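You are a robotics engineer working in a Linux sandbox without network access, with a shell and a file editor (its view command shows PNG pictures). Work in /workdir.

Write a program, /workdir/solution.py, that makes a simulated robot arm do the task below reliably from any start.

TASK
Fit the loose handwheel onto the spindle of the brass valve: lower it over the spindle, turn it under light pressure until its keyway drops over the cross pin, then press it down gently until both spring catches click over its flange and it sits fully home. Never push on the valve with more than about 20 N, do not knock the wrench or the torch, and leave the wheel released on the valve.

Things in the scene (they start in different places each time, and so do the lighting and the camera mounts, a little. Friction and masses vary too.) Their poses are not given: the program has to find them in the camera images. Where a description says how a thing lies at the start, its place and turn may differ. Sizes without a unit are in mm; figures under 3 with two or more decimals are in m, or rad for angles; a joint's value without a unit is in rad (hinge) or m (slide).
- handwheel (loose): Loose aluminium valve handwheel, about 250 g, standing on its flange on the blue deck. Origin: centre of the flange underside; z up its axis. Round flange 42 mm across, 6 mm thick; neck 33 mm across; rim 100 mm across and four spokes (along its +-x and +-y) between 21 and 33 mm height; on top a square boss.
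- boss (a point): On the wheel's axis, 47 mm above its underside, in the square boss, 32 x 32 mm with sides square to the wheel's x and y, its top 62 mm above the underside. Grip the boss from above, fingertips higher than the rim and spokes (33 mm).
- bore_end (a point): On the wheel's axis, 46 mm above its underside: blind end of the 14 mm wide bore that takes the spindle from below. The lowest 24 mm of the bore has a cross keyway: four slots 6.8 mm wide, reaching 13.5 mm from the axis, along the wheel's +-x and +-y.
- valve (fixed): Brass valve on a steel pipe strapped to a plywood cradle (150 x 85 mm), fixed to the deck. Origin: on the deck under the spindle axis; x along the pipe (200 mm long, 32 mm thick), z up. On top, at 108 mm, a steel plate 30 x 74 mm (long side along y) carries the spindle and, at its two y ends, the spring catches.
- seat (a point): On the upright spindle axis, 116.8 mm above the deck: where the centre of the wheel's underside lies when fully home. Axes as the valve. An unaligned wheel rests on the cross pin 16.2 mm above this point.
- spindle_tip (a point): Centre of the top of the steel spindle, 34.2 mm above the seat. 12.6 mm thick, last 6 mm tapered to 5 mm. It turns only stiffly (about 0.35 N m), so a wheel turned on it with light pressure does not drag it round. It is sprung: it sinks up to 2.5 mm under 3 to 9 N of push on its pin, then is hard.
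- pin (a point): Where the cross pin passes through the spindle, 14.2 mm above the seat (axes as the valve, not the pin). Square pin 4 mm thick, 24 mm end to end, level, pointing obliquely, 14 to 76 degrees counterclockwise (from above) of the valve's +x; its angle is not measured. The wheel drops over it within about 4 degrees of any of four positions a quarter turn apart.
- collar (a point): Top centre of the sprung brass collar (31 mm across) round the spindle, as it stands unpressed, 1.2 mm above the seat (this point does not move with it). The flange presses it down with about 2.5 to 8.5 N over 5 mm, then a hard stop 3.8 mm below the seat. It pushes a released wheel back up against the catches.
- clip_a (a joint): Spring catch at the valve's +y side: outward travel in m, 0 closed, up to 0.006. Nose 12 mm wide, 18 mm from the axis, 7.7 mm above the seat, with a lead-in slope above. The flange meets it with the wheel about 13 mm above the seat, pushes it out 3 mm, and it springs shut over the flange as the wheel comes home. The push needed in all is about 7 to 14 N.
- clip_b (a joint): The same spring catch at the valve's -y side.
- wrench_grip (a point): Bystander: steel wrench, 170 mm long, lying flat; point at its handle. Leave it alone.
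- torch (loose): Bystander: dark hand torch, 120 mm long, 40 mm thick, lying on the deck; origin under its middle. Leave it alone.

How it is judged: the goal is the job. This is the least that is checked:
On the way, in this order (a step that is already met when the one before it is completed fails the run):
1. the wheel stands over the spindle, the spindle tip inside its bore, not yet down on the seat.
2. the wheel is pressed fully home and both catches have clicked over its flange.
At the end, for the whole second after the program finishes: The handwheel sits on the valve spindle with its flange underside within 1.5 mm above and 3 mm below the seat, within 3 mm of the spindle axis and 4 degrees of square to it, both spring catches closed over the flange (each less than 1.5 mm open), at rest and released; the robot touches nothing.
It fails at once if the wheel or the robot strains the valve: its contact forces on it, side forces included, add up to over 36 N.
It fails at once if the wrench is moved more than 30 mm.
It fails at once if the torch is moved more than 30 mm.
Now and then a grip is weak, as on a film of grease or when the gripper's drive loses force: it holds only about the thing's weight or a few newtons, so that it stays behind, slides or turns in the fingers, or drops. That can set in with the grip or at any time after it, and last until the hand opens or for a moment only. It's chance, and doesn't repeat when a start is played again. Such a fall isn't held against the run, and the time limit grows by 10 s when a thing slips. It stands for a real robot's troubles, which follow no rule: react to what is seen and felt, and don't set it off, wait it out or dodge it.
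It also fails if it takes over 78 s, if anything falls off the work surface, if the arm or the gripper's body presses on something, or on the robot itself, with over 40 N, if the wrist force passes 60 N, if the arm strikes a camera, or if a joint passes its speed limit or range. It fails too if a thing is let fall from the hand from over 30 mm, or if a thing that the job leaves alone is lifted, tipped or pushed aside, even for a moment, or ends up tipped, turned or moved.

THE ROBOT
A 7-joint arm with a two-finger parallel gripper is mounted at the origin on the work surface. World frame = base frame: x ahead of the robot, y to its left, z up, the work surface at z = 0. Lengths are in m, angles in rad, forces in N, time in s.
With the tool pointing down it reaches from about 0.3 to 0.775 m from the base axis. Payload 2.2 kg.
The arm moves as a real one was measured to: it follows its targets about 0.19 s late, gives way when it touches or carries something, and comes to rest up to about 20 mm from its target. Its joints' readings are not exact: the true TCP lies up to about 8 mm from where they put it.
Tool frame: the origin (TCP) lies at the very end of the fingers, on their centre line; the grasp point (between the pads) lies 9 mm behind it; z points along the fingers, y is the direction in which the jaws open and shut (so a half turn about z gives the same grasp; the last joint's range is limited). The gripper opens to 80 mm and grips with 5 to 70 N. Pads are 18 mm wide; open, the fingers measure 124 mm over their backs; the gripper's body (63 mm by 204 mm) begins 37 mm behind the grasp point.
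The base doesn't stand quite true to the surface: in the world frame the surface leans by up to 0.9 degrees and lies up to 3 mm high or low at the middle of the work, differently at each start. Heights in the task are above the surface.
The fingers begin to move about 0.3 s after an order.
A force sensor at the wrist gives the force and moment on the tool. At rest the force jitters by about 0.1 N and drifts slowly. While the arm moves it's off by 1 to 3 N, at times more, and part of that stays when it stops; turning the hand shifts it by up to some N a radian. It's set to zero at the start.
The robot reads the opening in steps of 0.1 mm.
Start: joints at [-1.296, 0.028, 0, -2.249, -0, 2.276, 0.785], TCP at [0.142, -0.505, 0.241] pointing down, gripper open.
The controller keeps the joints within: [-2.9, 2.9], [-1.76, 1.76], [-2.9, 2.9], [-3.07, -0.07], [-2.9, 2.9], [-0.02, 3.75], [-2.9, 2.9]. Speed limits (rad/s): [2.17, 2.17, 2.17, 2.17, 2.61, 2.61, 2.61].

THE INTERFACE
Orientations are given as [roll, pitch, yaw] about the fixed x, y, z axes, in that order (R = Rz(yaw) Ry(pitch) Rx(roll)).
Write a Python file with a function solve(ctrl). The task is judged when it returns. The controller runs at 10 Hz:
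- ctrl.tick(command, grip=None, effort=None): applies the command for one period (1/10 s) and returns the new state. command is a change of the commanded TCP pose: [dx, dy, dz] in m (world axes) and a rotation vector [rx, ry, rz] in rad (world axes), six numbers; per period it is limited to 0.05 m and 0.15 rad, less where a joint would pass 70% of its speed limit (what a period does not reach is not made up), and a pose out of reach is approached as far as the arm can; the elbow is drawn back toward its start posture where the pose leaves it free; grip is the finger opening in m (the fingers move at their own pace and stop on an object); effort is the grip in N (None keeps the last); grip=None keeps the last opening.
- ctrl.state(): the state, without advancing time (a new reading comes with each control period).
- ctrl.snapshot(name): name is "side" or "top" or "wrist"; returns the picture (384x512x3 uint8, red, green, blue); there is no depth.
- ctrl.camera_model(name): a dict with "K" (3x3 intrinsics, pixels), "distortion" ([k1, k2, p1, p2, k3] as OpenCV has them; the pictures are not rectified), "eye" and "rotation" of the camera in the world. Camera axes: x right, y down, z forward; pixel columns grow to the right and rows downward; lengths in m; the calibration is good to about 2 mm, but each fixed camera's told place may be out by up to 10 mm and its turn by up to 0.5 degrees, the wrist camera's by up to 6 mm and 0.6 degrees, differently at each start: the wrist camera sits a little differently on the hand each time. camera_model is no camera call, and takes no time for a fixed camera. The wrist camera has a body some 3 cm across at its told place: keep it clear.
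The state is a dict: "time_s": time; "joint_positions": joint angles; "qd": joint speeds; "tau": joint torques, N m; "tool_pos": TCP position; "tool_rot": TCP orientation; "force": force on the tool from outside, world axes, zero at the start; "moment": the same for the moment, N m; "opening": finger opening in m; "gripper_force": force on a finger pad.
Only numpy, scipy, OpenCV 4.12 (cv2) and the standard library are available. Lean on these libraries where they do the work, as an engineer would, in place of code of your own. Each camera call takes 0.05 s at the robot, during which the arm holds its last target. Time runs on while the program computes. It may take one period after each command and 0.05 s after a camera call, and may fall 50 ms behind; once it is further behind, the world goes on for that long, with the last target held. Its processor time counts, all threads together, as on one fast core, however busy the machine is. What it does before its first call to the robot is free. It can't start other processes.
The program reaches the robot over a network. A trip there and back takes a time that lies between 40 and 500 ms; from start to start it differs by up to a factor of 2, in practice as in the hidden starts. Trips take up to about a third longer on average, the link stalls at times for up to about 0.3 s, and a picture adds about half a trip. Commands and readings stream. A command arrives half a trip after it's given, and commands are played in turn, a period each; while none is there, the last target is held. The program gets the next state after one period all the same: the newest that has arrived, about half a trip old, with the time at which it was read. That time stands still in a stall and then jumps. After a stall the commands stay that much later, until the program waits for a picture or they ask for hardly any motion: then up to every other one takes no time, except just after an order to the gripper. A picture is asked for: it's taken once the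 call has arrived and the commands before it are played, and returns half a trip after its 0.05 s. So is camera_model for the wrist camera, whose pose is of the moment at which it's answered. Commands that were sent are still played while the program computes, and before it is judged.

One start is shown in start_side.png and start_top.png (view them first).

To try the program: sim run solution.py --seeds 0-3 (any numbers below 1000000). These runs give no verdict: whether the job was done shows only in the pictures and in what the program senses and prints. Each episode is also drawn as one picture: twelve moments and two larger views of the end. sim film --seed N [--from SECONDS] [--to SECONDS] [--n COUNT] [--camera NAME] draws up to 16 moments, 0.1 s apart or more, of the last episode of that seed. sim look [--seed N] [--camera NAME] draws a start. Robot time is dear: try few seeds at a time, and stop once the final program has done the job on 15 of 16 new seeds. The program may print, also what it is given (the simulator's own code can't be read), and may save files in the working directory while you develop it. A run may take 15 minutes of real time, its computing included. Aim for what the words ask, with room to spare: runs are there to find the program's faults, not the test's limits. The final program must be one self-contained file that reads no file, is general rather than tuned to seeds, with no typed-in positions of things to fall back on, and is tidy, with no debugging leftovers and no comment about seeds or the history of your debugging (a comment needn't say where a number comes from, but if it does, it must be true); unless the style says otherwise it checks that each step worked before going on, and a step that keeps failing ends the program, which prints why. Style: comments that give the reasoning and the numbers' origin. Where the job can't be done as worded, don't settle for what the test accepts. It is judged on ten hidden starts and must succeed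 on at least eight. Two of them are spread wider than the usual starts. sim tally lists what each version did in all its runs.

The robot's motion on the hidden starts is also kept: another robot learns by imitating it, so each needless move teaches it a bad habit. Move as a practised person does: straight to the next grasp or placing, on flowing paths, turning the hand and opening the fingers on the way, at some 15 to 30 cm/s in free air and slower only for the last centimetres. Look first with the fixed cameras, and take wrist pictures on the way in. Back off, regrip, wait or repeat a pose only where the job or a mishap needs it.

View /workdir/start_side.png

View /workdir/start_top.png

```bash
cd /workdir; ls -la; sim --help; sim run --help; sim look --help; sim film --help; nproc; python3 -c "import matplotlib; print('mpl')"
```

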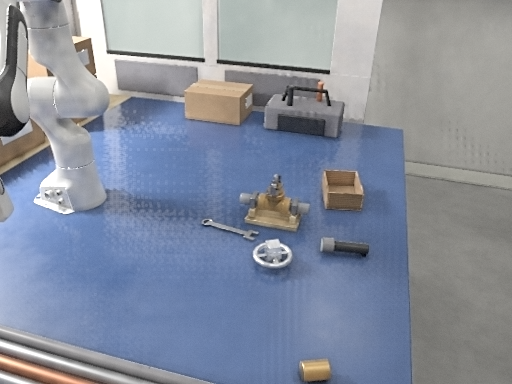

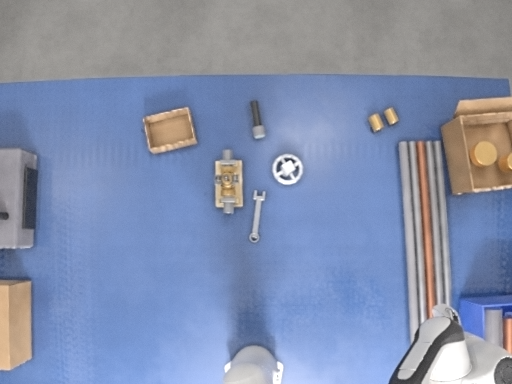

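```text
total 504
drwxr-xr-x  3 agent agent   4096 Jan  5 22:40 .
drwxr-xr-x 23 root  root    4096 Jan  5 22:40 ..
drwxr-xr-x  2 agent agent   4096 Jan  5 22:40 pics
-rw-r--r--  1 agent agent 259248 Jan  1  1970 start_side.png
-rw-r--r--  1 agent agent 241509 Jan  1  1970 start_top.png
usage: sim [-h] {run,look,film,tally} ...

positional arguments:
  {run,look,film,tally}

options:
  -h, --help            show this help message and exit
usage: sim run [-h] [--seeds SEEDS] [--film] program

positional arguments:
  program

options:
  -h, --help     show this help message and exit
  --seeds SEEDS
  --film
usage: sim look [-h] [--seed SEED] [--camera CAMERA]

options:
  -h, --help       show this help message and exit
  --seed SEED
  --camera CAMERA
usage: sim film [-h] [--seed SEED] [--from START] [--to STOP] [--n N]
                [--camera CAMERA]

options:
  -h, --help       show this help message and exit
  --seed SEED
  --from START
  --to STOP
  --n N
  --camera CAMERA
4
Traceback (most recent call last):
  File "<string>", line 1, in <module>
    import matplotlib; print('mpl')
    ^^^^^^^^^^^^^^^^^
ModuleNotFoundError: No module named 'matplotlib'
```

```bash
cd /workdir; mkdir -p d; cat > probe.py <<'E'
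import numpy as np, cv2, pickle, time
def solve(ctrl):
    np.set_printoptions(precision=4,suppress=True)
    s=ctrl.state(); out={'s':s}
    for n in ['top','side','wrist']:
        out[n]=(ctrl.snapshot(n),ctrl.camera_model(n)); print(n,out[n][1],ctrl.state()['time_s'])
    print(s)
    pickle.dump(out,open('/workdir/d/start_%d.pkl'%(int(out['top'][0].sum())),'wb'))
E
sim run probe.py --seeds 0-1; ls d pics; for i in 2 3; do sim look --seed $i; done; sim look --seed 2 --camera wrist; sim tally
```

```text
seed 0: ran (2.03 s)
  peaks (forces smoothed over 0.04 s; joint_speed as a share of its limit): {'wrist_N': 0.07, 'joint_speed': 0.0}
  printed:
    top {'K': array([[383.9153,   0.    , 256.0896],
           [  0.    , 383.9153, 194.7126],
           [  0.    ,   0.    ,   1.    ]]), 'distortion': array([-0.1082,  0.    ,  0.    ,  0.    ,  0.    ]), 'eye': array([ 0.4324, -0.0194,  1.2492]), 'rotation': array([-3.0307,  0.0066, -1.581 ])} 0.1583
    side {'K': array([[429.4838,   0.    , 249.098 ],
           [  0.    , 429.4838, 192.3676],
           [  0.    ,   0.    ,   1.    ]]), 'distortion': array([-0.047,  0.   ,  0.   ,  0.   ,  0.   ]), 'eye': array([ 0.8052, -0.9631,  0.6852]), 'rotation': array([-2.0962, -0.0084,  0.2601])} 0.3667
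    wrist {'K': array([[312.7164,   0.    , 256.2015],
           [  0.    , 312.7164, 196.9058],
           [  0.    ,   0.    ,   1.    ]]), 'distortion': array([-0.0274,  0.    ,  0.    ,  0.    ,  0.    ]), 'eye': array([ 0.1748, -0.5742,  0.3301]), 'rotation': array([ 2.7837,  0.001 , -2.8665])} 0.6833
    {'time_s': 0.0, 'joint_positions': array([-1.2961,  0.0335,  0.0001, -2.2482, -0.    ,  2.2764,  0.7854]), 'qd': array([-0.0012, -0.0001, -0.0009,  0.0006,  0.0007,  0.0015,  0.0003]), 'tau': array([ -0.0733, -29.8718,  -0.0202,  21.4138,   0.4774,   2.4327,
            -0.0891]), 'tool_pos': array([ 0.1424, -0.505 ,  0.2384]), 'tool_rot': array([-3.1416,  0.0053, -1.296 ]), 'force': array([0., 0., 0.]), 'moment': array([-0.0014, -0.0009, -0.002 ]), 'gripper_force': 0.0, 'opening': 0.080442}
seed 1: ran (2.26 s)
  peaks (forces smoothed over 0.04 s; joint_speed as a share of its limit): {'wrist_N': 0.07, 'joint_speed': 0.0}
  printed:
    top {'K': array([[383.9153,   0.    , 256.0896],
           [  0.    , 383.9153, 194.7126],
           [  0.    ,   0.    ,   1.    ]]), 'distortion': array([-0.1082,  0.    ,  0.    ,  0.    ,  0.    ]), 'eye': array([0.4254, 0.0041, 1.266 ]), 'rotation': array([-3.0332,  0.0047, -1.5908])} 0.2
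    side {'K': array([[429.4838,   0.    , 249.098 ],
           [  0.    , 429.4838, 192.3676],
           [  0.    ,   0.    ,   1.    ]]), 'distortion': array([-0.047,  0.   ,  0.   ,  0.   ,  0.   ]), 'eye': array([ 0.8134, -0.9429,  0.7029]), 'rotation': array([-2.1187,  0.0382,  0.24  ])} 0.4667
    wrist {'K': array([[312.7164,   0.    , 256.2015],
           [  0.    , 312.7164, 196.9058],
           [  0.    ,   0.    ,   1.    ]]), 'distortion': array([-0.0274,  0.    ,  0.    ,  0.    ,  0.    ]), 'eye': array([ 0.1748, -0.5742,  0.3301]), 'rotation': array([ 2.7837,  0.001 , -2.8665])} 0.8833
    {'time_s': 0.0, 'joint_positions': array([-1.2961,  0.0335,  0.0001, -2.2483,  0.    ,  2.2765,  0.7854]), 'qd': array([-0.001 ,  0.0003,  0.0012,  0.0016,  0.0008,  0.0011,  0.0005]), 'tau': array([  0.3524, -29.977 ,   0.3965,  21.3711,   0.4834,   2.4273,
            -0.0893]), 'tool_pos': array([ 0.1424, -0.505 ,  0.2383]), 'tool_rot': array([-3.1416,  0.0053, -1.296 ]), 'force': array([0., 0., 0.]), 'moment': array([ 0.002 , -0.0046,  0.0014]), 'gripper_force': 0.0, 'opening': 0.080442}
2 run
d:
start_83868167.pkl
start_87047857.pkl

pics:
picture: /workdir/pics/look_1.png
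picture: /workdir/pics/look_2.png
picture: /workdir/pics/look_3.png
version 1, probe.py: 2 runs, on seeds 0-1; peak wrist force 0 N, highest fall 0 mm, largest shift of a thing to be left alone 0 mm
The program as it stands hasn't run.
```

```bash
cd /workdir; for i in 4 5 6 7 8 9; do sim look --seed $i --camera top; done; python3 -c "
import cv2,numpy as np
for i in range(1,10): print(cv2.imread(f'pics/look_{i}.png').shape)
im=[cv2.imread(f'pics/look_{i}.png') for i in range(4,10)]
cv2.imwrite('d/m.png',np.vstack([np.hstack(im[:3]),np.hstack(im[3:])]))"
```

View /workdir/d/m.png

View /workdir/pics/look_3.png

```text
picture: /workdir/pics/look_4.png
picture: /workdir/pics/look_5.png
picture: /workdir/pics/look_6.png
picture: /workdir/pics/look_7.png
picture: /workdir/pics/look_8.png
picture: /workdir/pics/look_9.png
(384, 512, 3)
(384, 512, 3)
(384, 512, 3)
(384, 512, 3)
(384, 512, 3)
(384, 512, 3)
(384, 512, 3)
(384, 512, 3)
(384, 512, 3)
```

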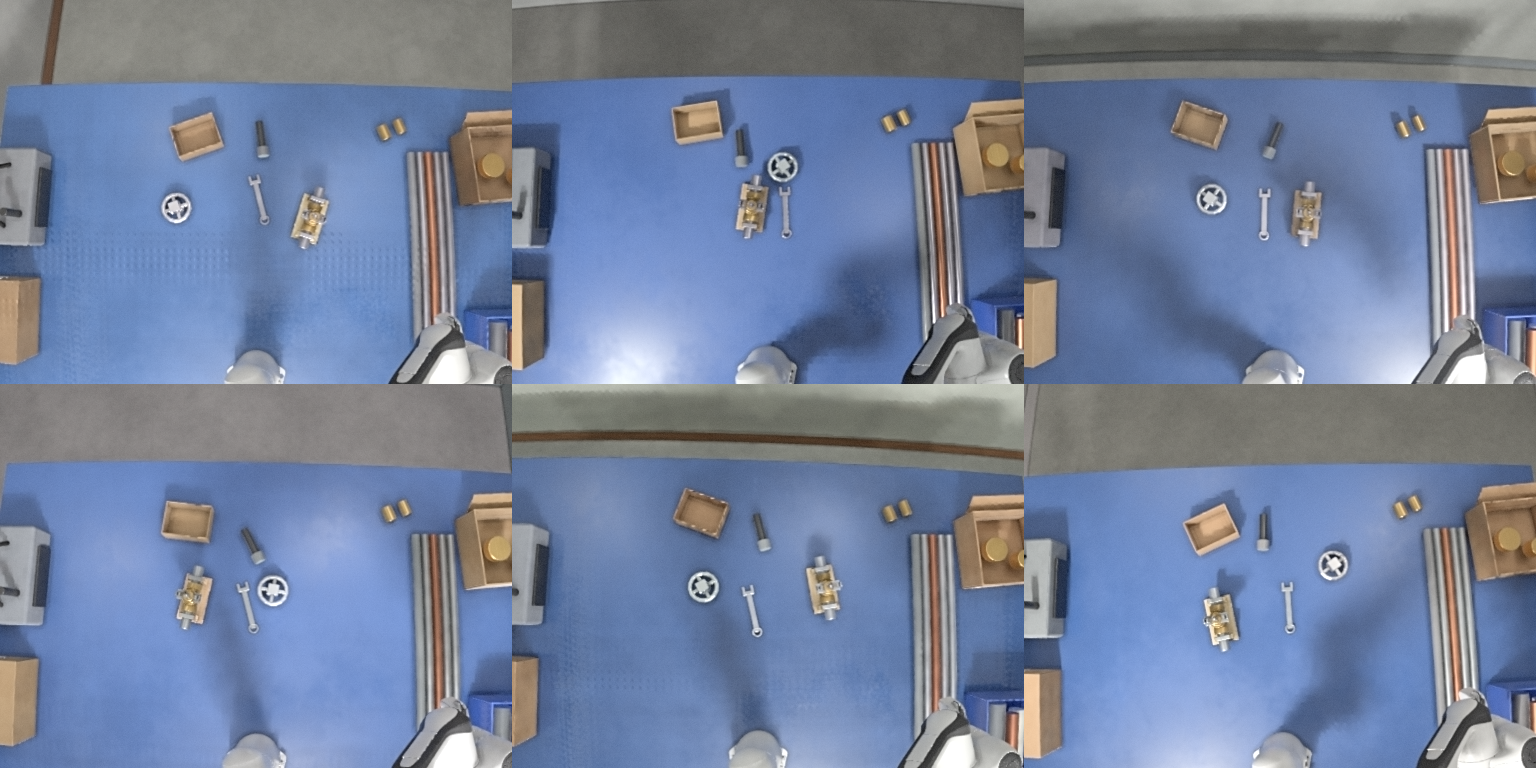

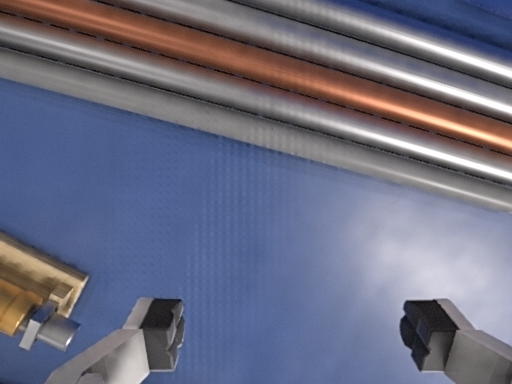

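```bash
cd /workdir; cat > lib.py <<'E'
import numpy as np, cv2, pickle
from scipy.spatial.transform import Rotation as Rot
np.set_printoptions(precision=4,suppress=True,linewidth=170)
def rpy(a): return Rot.from_euler('xyz',a).as_matrix()
class Cam:
    def __init__(s,m,R=None,eye=None):
        s.K=m['K'];s.d=m['distortion'];s.R=rpy(m['rotation']) if R is None else R;s.eye=np.array(m['eye']) if eye is None else eye
    def project(s,P):
        c=(P-s.eye)@s.R; n=c[...,:2]/c[...,2:]; r2=(n**2).sum(-1,keepdims=True)
        return n*(1+s.d[0]*r2)*s.K[0,0]+s.K[:2,2]
    def ray(s,uv):
        n=cv2.undistortPoints(np.array(uv,float).reshape(-1,1,2),s.K,s.d).reshape(-1,2)
        return np.c_[n,np.ones(len(n))]@s.R.T
def ortho(img,cam,z,x0,x1,y0,y1,res):
    X,Y=np.meshgrid(np.arange(x0,x1,res),np.arange(y0,y1,res),indexing='ij')
    uv=cam.project(np.dstack([X,Y,0*X+z])).astype(np.float32)
    return cv2.remap(img,uv,None,cv2.INTER_CUBIC)
E
python3 -c "
from lib import *
import glob
o=[]
for f in sorted(glob.glob('d/start*')):
    d=pickle.load(open(f,'rb'));im,m=d['top'];o.append(ortho(im,Cam(m),.03,.3,.85,-.4,.4,.001)[...,::-1])
    s=d['s'];R=rpy(s['tool_rot']);w=d['wrist'][1];print(R.T@(w['eye']-s['tool_pos']),R.T@rpy(w['rotation']))
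    o[-1]=np.hstack([o[-1],cv2.resize(d['wrist'][0][...,::-1],(733,550))])
cv2.imwrite('d/m.png',np.vstack(o))"
```

View /workdir/d/m.png

```text
[ 0.0749 -0.0124 -0.0922] [[ 0.0003 -0.9385 -0.3454]
 [ 1.      0.0007 -0.0008]
 [ 0.001  -0.3454  0.9385]]
[ 0.0749 -0.0124 -0.0922] [[ 0.0003 -0.9385 -0.3454]
 [ 1.      0.0007 -0.0008]
 [ 0.001  -0.3454  0.9385]]
```

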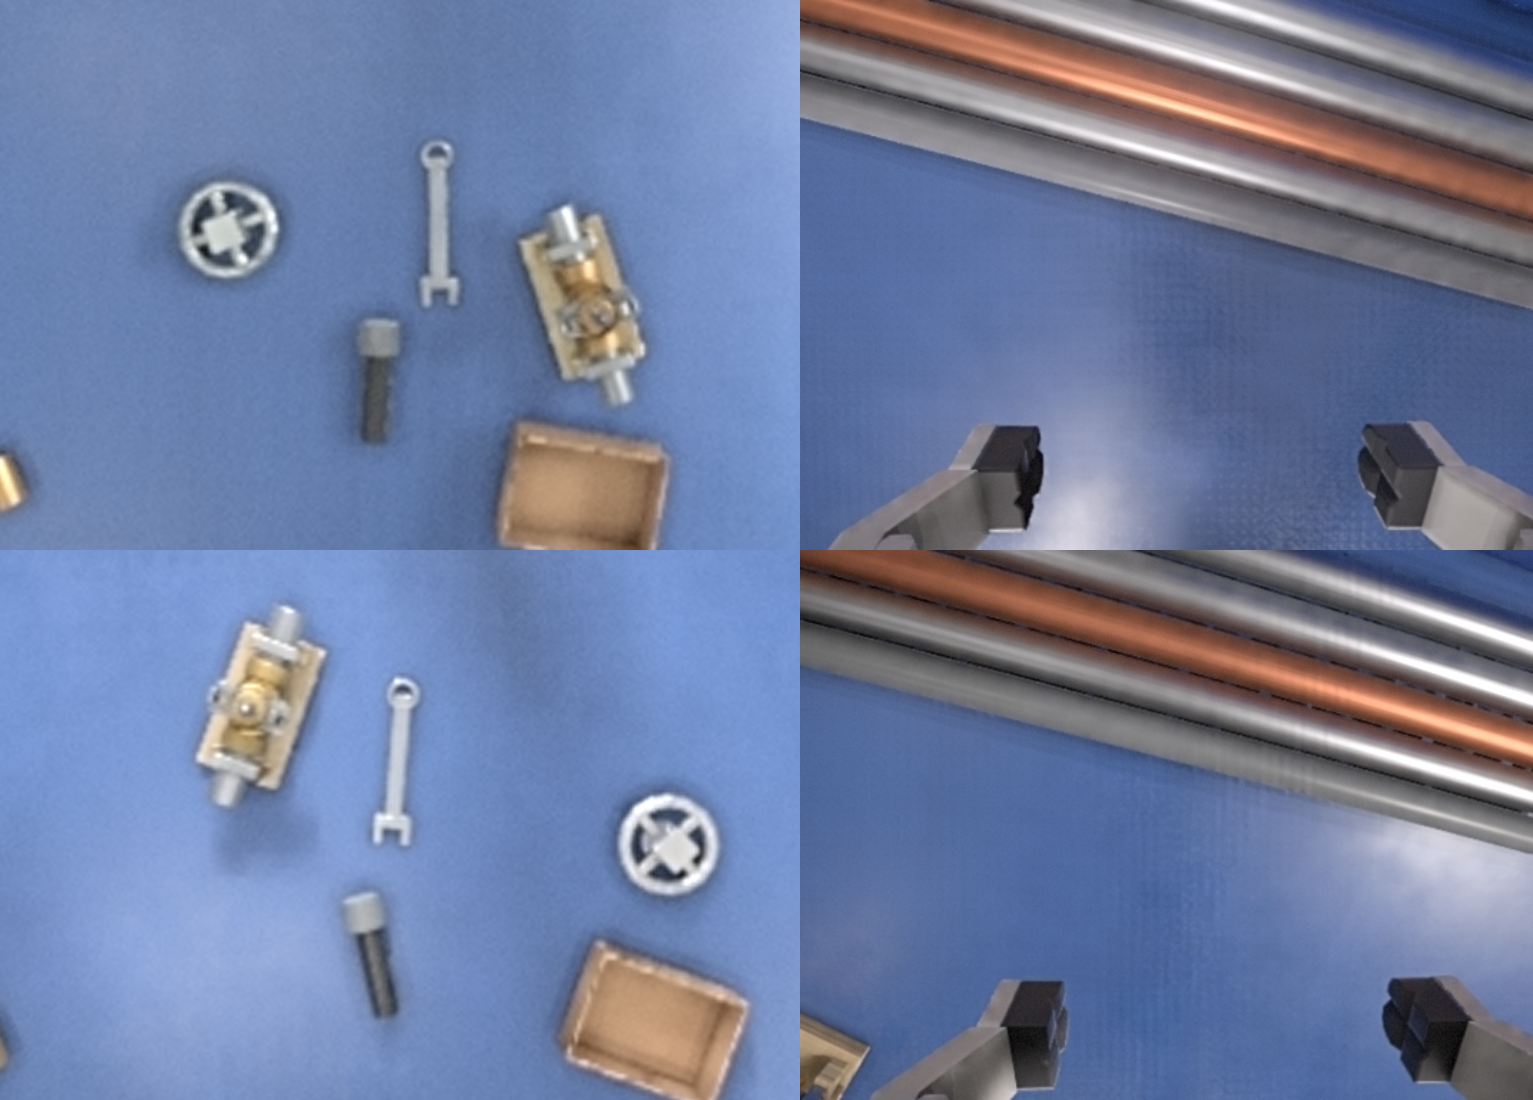

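```bash
cd /workdir; cat > coarse.py <<'E'
def find_wheel(img,cam):
    res=.003;x0,y0=.25,-.42
    o=ortho(img,cam,.03,x0,.83,y0,.42,res).astype(np.float32)
    g=o[...,0]
    u=np.arange(-21,22)*res;X,Y=np.meshgrid(u,u,indexing='ij');r=np.hypot(X,Y)
    best=(-1,)
    for a in np.radians(np.arange(0,90,6)):
        x=X*np.cos(a)+Y*np.sin(a);y=-X*np.sin(a)+Y*np.cos(a)
        t=(r<.05)&((r>.038)|(np.minimum(abs(x),abs(y))<.005)|(np.maximum(abs(x),abs(y))<.016))
        sc=cv2.matchTemplate(g,cv2.GaussianBlur(t.astype(np.float32),(0,0),.8),cv2.TM_CCOEFF_NORMED)
        _,v,_,(j,i)=cv2.minMaxLoc(sc)
        if v>best[0]:
            sc[max(i-15,0):i+15,max(j-15,0):j+15]=0
            best=(v,x0+(i+21)*res,y0+(j+21)*res,a,sc.max())
    return np.array(best)
def find_valve(img,cam):
    res=.004;x0,y0=.2,-.48
    o=ortho(img,cam,.03,x0,.88,y0,.48,res).astype(np.float32)
    g=np.clip((o[...,0]-o[...,2])/(o[...,0]+o[...,2]+10),-.15,.1)
    n=31
    u=np.arange(-n,n+1)*res;X,Y=np.meshgrid(u,u,indexing='ij')
    best=(-9,);allsc=[]
    for a in np.radians(np.arange(-90,90,5)):
        x=abs(X*np.cos(a)+Y*np.sin(a));y=abs(-X*np.sin(a)+Y*np.cos(a))
        cr=(x<.075)&(y<.0425);pipe=(x<.1)&(y<.016)&~cr; sur=(x<.112)&(y<.062)&~cr&~pipe
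        t=(.7*cr/cr.sum()+.3*pipe/pipe.sum()-sur/sur.sum()).astype(np.float32)
        sc=cv2.matchTemplate(g,t,cv2.TM_CCORR)/.25;allsc.append(sc)
        _,v,_,(j,i)=cv2.minMaxLoc(sc)
        if v>best[0]: best=(v,x0+(i+n)*res,y0+(j+n)*res,a);I,J=i,j
    sc=np.max(allsc,0);sc[max(I-20,0):I+20,max(J-20,0):J+20]=0
    return np.r_[best,sc.max()]
E
cat > t.py <<'E'
from lib import *
import glob,time
exec(open('coarse.py').read())
L=[pickle.load(open(f,'rb'))['top'] for f in sorted(glob.glob('d/start*'))]
L+=[(cv2.imread(f)[...,::-1].copy(),L[0][1]) for f in ['start_top.png']+[f'pics/look_{i}.png' for i in range(4,10)]]
for im,m in L:
    t=time.process_time();print(find_wheel(im,Cam(m)),find_valve(im,Cam(m)),time.process_time()-t)
E
python3 t.py
```

```text
[ 0.832   0.529  -0.171   0.4189  0.4382] [0.6667 0.6    0.184  0.3491 0.3346] 0.050884401000000135
[0.8883 0.595  0.267  0.733  0.4504] [ 0.6825  0.456  -0.14   -0.3491  0.4813] 0.038809294999999855
[ 0.8944  0.643  -0.096   0.5236  0.5135] [0.6874 0.6    0.096  0.     0.4585] 0.037741566000000004
[0.8404 0.523  0.27   0.3142 0.4245] [ 0.6616  0.48   -0.164  -0.3491  0.5275] 0.03804005499999996
[ 0.8647  0.652  -0.042   0.6283  0.4414] [ 0.6693  0.52    0.06   -0.1745  0.2795] 0.038137745
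[0.8711 0.55   0.231  0.9425 0.4286] [ 0.6449  0.496  -0.076  -0.0873  0.3306] 0.038007895000000014
[ 0.8846  0.523  -0.045   1.3614  0.4691] [ 0.6439  0.504   0.208  -0.2618  0.5735] 0.037540504999999946
[0.8984 0.538  0.219  0.5236 0.4558] [ 0.6308  0.524  -0.168   0.1745  0.4221] 0.03753996599999998
[ 0.8284  0.601  -0.165   0.5236  0.4939] [0.6523 0.432  0.2    0.1745 0.5553] 0.037179607000000114
```

```bash
cd /workdir; (cat lib.py coarse.py; cat <<'E'
def down(yaw): return Rot.from_euler('xyz',[np.pi,0,yaw])
def solve(ctrl):
    log=[];pics=[]
    s=ctrl.state(); C=dict(p=s['tool_pos'].copy(),yaw=s['tool_rot'][2])
    def tick(p,yaw,**k):
        s=ctrl.tick(np.r_[p-C['p'],0,0,yaw-C['yaw']],**k);C['p']=np.array(p);C['yaw']=yaw
        log.append((np.r_[p,yaw],s));return s
    def move(p,yaw,T,wait=6):
        p0,y0=C['p'].copy(),C['yaw'];n=int(T*10)
        for i in range(1,n+1):
            u=i/n;u=u**3*(10-15*u+6*u*u);tick(p0+(np.array(p)-p0)*u,y0+(yaw-y0)*u)
        for i in range(wait): s=tick(C['p'],yaw)
        print('err',s['tool_pos']-p,(Rot.from_euler('xyz',s['tool_rot'])*down(yaw).inv()).as_rotvec(),s['force'],s['moment'])
    def servo(p,n=15):
        for i in range(n): s=tick(C['p']+.2*(p-ctrl.state()['tool_pos']),C['yaw'])
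        print('servo',s['tool_pos']-p,C['p']-p)
    def snap(tag,n='wrist'):
        im=ctrl.snapshot(n);s=ctrl.state();m=ctrl.camera_model(n);pics.append((tag,im,m,s));return im,Cam(m)
    im,cam=snap('top','top');snap('side','side');snap('start')
    w=find_wheel(im,cam)[1:];v=find_valve(im,cam)[1:]
    print(w,v)
    def rel(x,y): return v[:2]+np.array([[np.cos(v[2]),-np.sin(v[2])],[np.sin(v[2]),np.cos(v[2])]])@[x,y]
    move(np.r_[rel(-.07,0),.22],v[2],3);snap('v0')
    move(np.r_[rel(.04,0),.2],v[2],1.2);snap('v1')
    move(np.r_[rel(0,.05),.2],v[2]+1.5,1.8);snap('v2')
    move(np.r_[rel(-.02,-.07),.21],v[2],1.8);snap('v3')
    wy=(w[2]+np.pi/4)%(np.pi/2)-np.pi/4
    move(np.r_[w[:2],.2],wy,2);snap('w0')
    move(np.r_[w[:2],.11],wy,1);servo(np.r_[w[:2],.11]);snap('w1')
    off=C['p']-np.r_[w[:2],.11]
    move(np.r_[w[:2],.045]+off,wy,1);snap('w2')
    for i in range(12): s=tick(C['p'],wy,grip=0,effort=50)
    snap('g')
    move(np.r_[w[:2],.23],wy,1.5);snap('g1')
    move(np.r_[rel(-.07,0),.23],v[2],2);snap('h0')
    move(np.r_[rel(-.03,.06),.23],v[2],1);snap('h1')
    move(np.r_[rel(0,0),.22],v[2],1);servo(np.r_[rel(0,0),.22]);snap('h2')
    move(C['p'],v[2]+1.5,4);snap('h3')
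    move(np.r_[w[:2],.23],wy,2)
    move(np.r_[w[:2],.047]+off,wy,2)
    for i in range(8): s=tick(C['p'],wy,grip=.08)
    pickle.dump((pics,log,w,v),open('/workdir/d/ex_%d.pkl'%(v[1]*1000+500),'wb'))
E
) > ex.py; sim run ex.py --seeds 0-1; ls d
```

```text
seed 0: ran (45.14 s)
  peaks (forces smoothed over 0.04 s; joint_speed as a share of its limit): {'wrist_N': 5.88, 'joint_speed': 0.53}
  printed:
    [0.595  0.267  0.733  0.4504] [ 0.456  -0.14   -0.3491  0.4813]
    err [-0.0076  0.0006  0.0003] [0.0093 0.0098 0.0149] [-2.8223 -0.7731 -0.2151] [-0.0176  0.0904  0.0231]
    err [-0.0051  0.0008 -0.0017] [0.0134 0.0037 0.0162] [-2.8631 -0.8294 -0.155 ] [-0.0242  0.0936  0.0191]
    err [ 0.0032 -0.001  -0.0039] [ 0.0049  0.025  -0.0227] [-3.2092 -4.9915  0.1323] [-0.1878  0.0984  0.0648]
    err [ 0.0046 -0.0017 -0.004 ] [0.0071 0.0139 0.0231] [-2.8402 -0.799   0.0275] [-0.0161  0.0753  0.0205]
    err [-0.001  -0.0018 -0.0034] [ 0.0028 -0.0179 -0.0098] [-3.5167 -3.8609 -0.0272] [-0.1218  0.1672  0.0477]
    err [-0.0023 -0.0021 -0.0043] [-0.0131  0.0122 -0.0075] [-3.7186 -3.7753 -0.085 ] [-0.0917  0.1308  0.0528]
    servo [ 0.002   0.001  -0.0003] [0.0008 0.0014 0.0077]
    err [-0.0046 -0.003  -0.0025] [-0.0119  0.0128 -0.0073] [-3.8191 -3.7748  0.1039] [-0.093   0.1258  0.0551]
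    err [ 0.002  -0.0007 -0.0114] [-0.0066 -0.0128 -0.0085] [-3.5773 -3.7394 -3.3069] [-0.1089  0.1583  0.0456]
    err [-0.0002 -0.0016 -0.006 ] [0.0068 0.0331 0.0211] [-3.086  -0.6126 -2.6441] [-0.0182  0.0162  0.0219]
    err [-0.0089 -0.0029 -0.0058] [-0.0054  0.0216  0.0233] [-2.8819 -0.7878 -2.6329] [0.0047 0.0456 0.0208]
    err [-0.0085  0.0021 -0.0052] [-0.0051  0.0242 -0.0081] [-2.6107 -0.5087 -2.6375] [0.0127 0.0288 0.0109]
    servo [ 0.006  -0.0016  0.001 ] [ 0.0081 -0.0006  0.0065]
    err [-0.002  -0.0005 -0.0054] [-0.0107  0.0068 -0.0083] [-2.9347 -4.9086 -2.79  ] [-0.1664  0.1173  0.0644]
    err [-0.0022 -0.0025 -0.0088] [ 0.0093 -0.0069  0.019 ] [-3.4729 -3.9163 -3.0717] [-0.1361  0.1367  0.05  ]
    err [-0.0063 -0.0045 -0.0044] [-0.0107  0.0179  0.0121] [-3.8965 -3.831  -1.422 ] [-0.1228  0.1414  0.0493]
seed 1: ran (46.5 s)
  peaks (forces smoothed over 0.04 s; joint_speed as a share of its limit): {'wrist_N': 19.03, 'joint_speed': 0.53}
  printed:
    [ 0.529  -0.171   0.4189  0.4382] [0.6    0.184  0.3491 0.3346]
    err [-0.0019 -0.0012 -0.0029] [ 0.0088 -0.0152  0.0042] [0.1145 3.0846 0.0657] [0.0276 0.0367 0.0462]
    err [-0.0012 -0.0018 -0.0034] [ 0.008  -0.0147  0.0175] [-0.0381  3.018   0.4461] [0.0297 0.0277 0.0515]
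    err [ 0.0039  0.0018 -0.0055] [-0.0036  0.0211 -0.0216] [-2.5223  3.338   0.0976] [ 0.0073 -0.0017  0.0441]
    err [ 0.0057 -0.0017 -0.005 ] [-0.0137  0.0142  0.0249] [ 0.3945  3.1055 -0.0461] [ 0.0595 -0.0038  0.0515]
    err [ 0.0032 -0.0023 -0.0039] [-0.0083  0.0252 -0.0076] [0.4034 3.014  0.0944] [ 0.0447 -0.0074  0.0562]
    err [-0.0036 -0.0002 -0.0027] [-0.0079  0.0213 -0.0071] [ 0.3064  3.5165 -0.1616] [ 0.0423 -0.0119  0.0539]
    servo [0.0016 0.     0.0006] [ 0.0037 -0.0009  0.0039]
    err [-0.0024 -0.0017  0.0164] [-0.0043 -0.0005 -0.011 ] [-1.4798  2.506   9.3905] [-0.3358  0.3132 -0.0176]
    err [ 0.0026  0.0004 -0.0054] [ 0.004  -0.0168 -0.0024] [0.1625 3.2558 0.2472] [0.0231 0.0569 0.0499]
    err [-0.0026 -0.0015 -0.0022] [ 0.0143 -0.0126  0.0158] [0.4432 3.2058 0.1416] [0.0144 0.028  0.0539]
    err [-0.0021 -0.0014 -0.0027] [ 0.0166 -0.0116  0.0156] [0.0931 3.0352 0.2608] [0.0124 0.0234 0.0527]
    err [-0.002  -0.0007 -0.0028] [-0.0009 -0.0182 -0.0106] [0.2407 3.2658 0.2106] [0.0561 0.0404 0.048 ]
    servo [ 0.0004 -0.0001  0.0006] [0.0023 0.0022 0.0022]
    err [-0.0028  0.0002 -0.0025] [ 0.0106 -0.0126 -0.014 ] [-2.2376  3.2928  0.0674] [-0.0125  0.0441  0.0388]
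    err [ 0.0009 -0.0029 -0.0039] [-0.0041  0.024   0.0235] [-0.014   3.362   0.0062] [ 0.0398 -0.0177  0.0515]
    err [-0.0048 -0.0008  0.0143] [-0.0039  0.0087  0.0072] [-3.0158  3.8464 10.716 ] [0.1042 0.714  0.0409]
seed 0 drawn, picture: /workdir/pics/film_4_0.png
seed 1 drawn, picture: /workdir/pics/film_4_1.png
2 run
ex_360.pkl
ex_684.pkl
m.png
start_83868167.pkl
start_87047857.pkl
```

```bash
cd /workdir; cat > t.py <<'E'
from lib import *
for k in (360,684):
    pics,log,w,v=pickle.load(open(f'd/ex_{k}.pkl','rb'))
    im=[cv2.putText(p[1][...,::-1].copy(),p[0],(5,20),0,.7,(0,255,255),2) for p in pics if p[0] not in('top','side','start','g1')]
    cv2.imwrite(f'd/m{k}.png',np.vstack([np.hstack(im[i:i+4]) for i in (0,4,8)]))
E
python3 t.py
```

View /workdir/d/m360.png

View /workdir/d/m684.png

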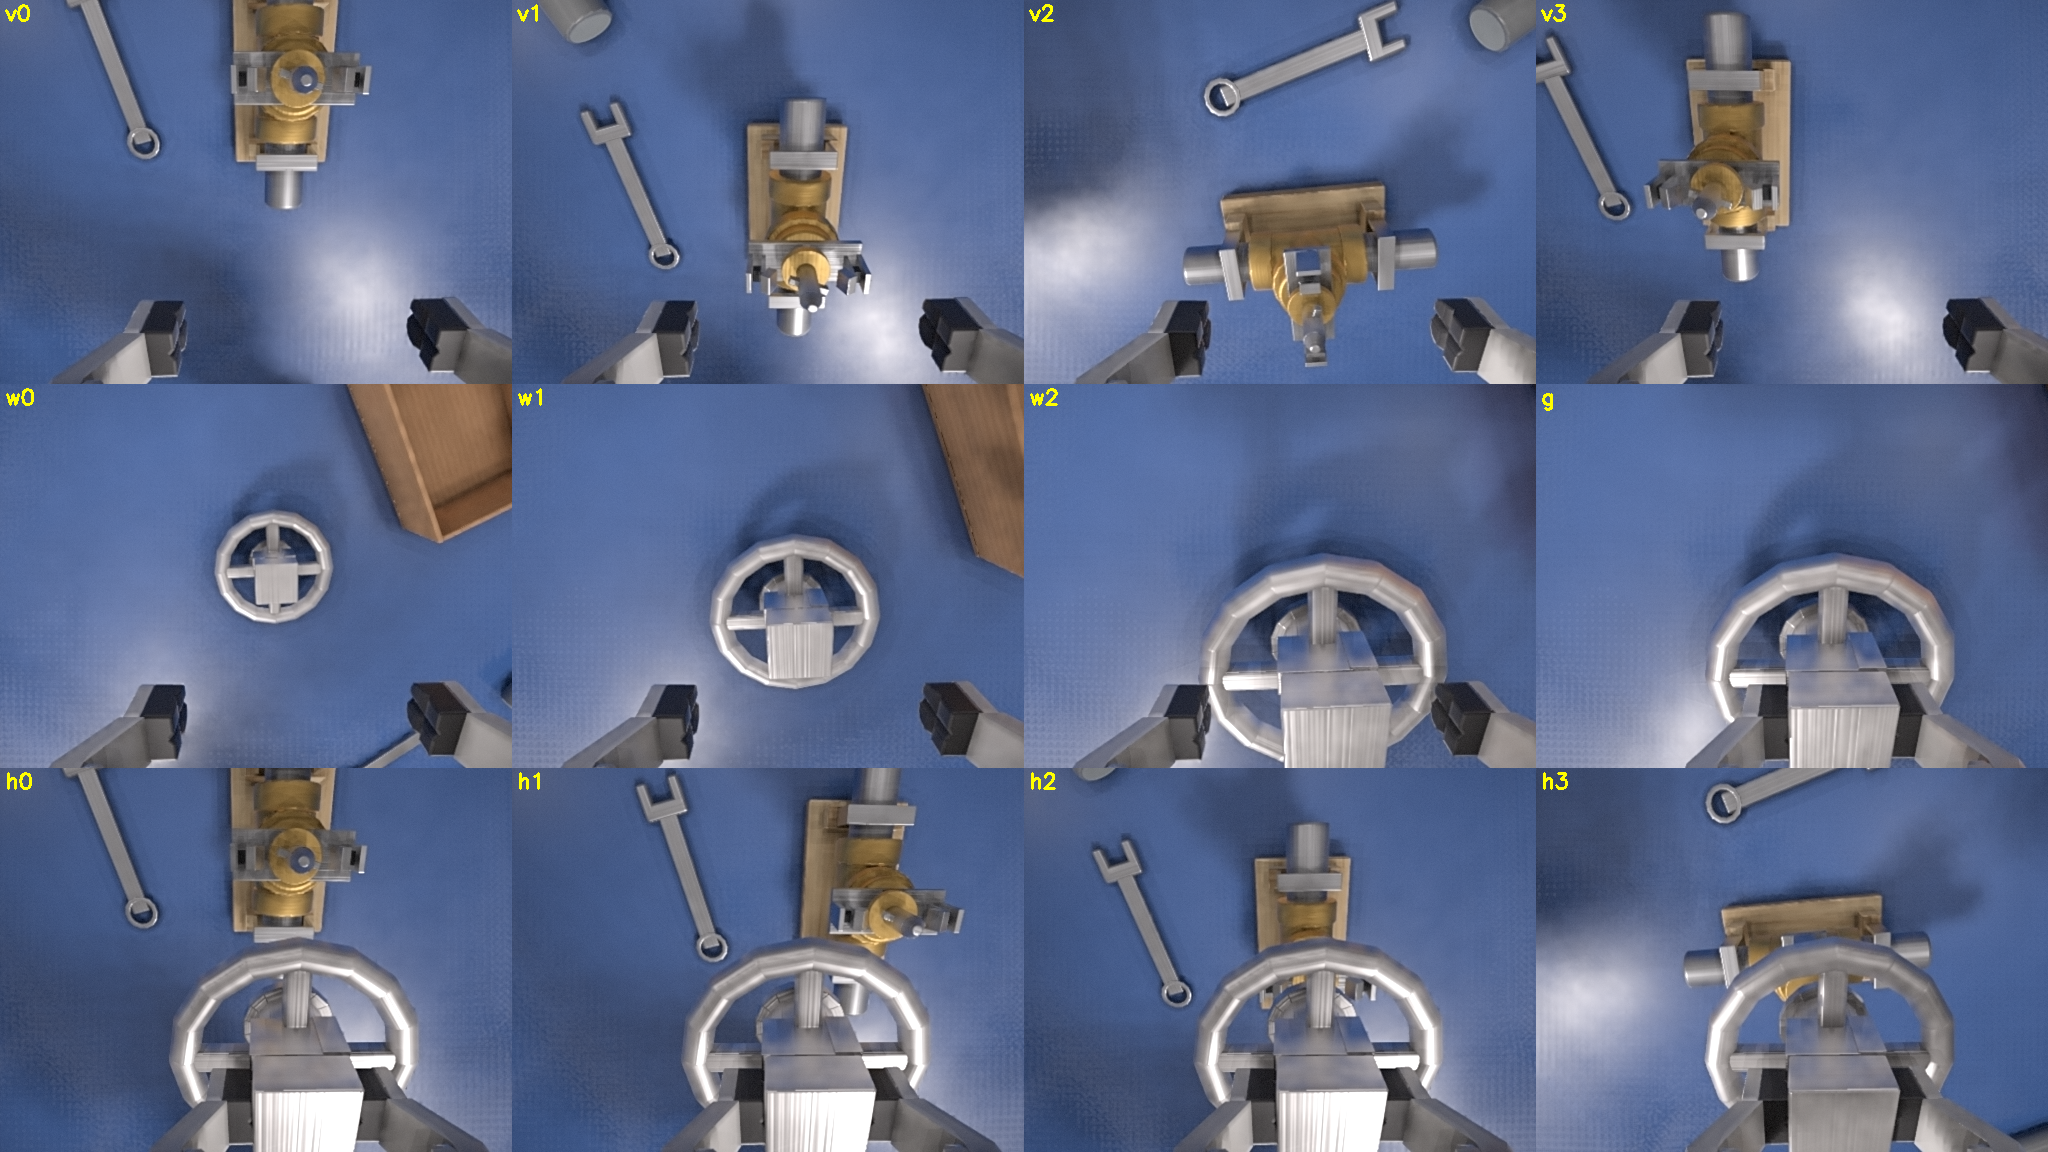

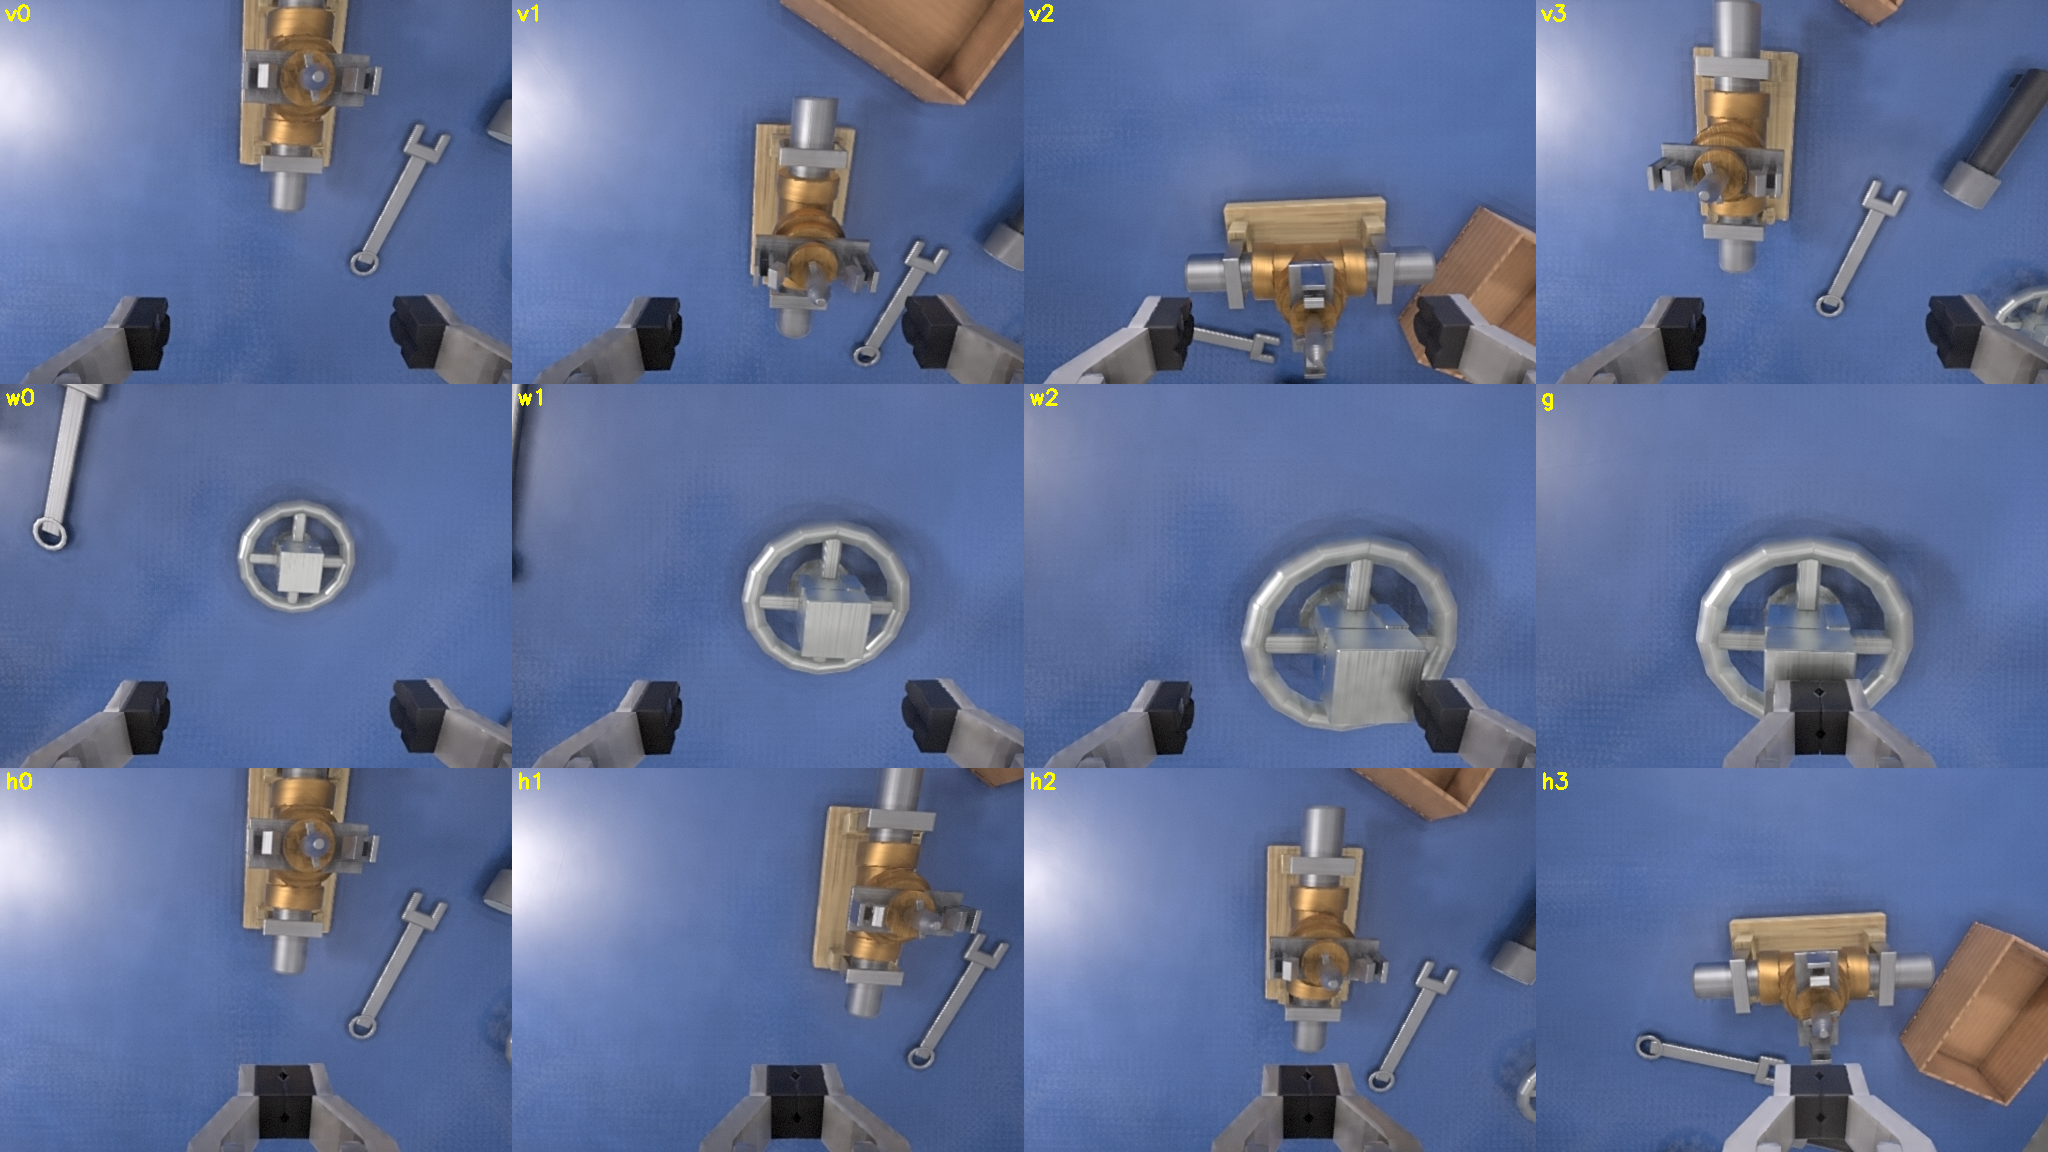

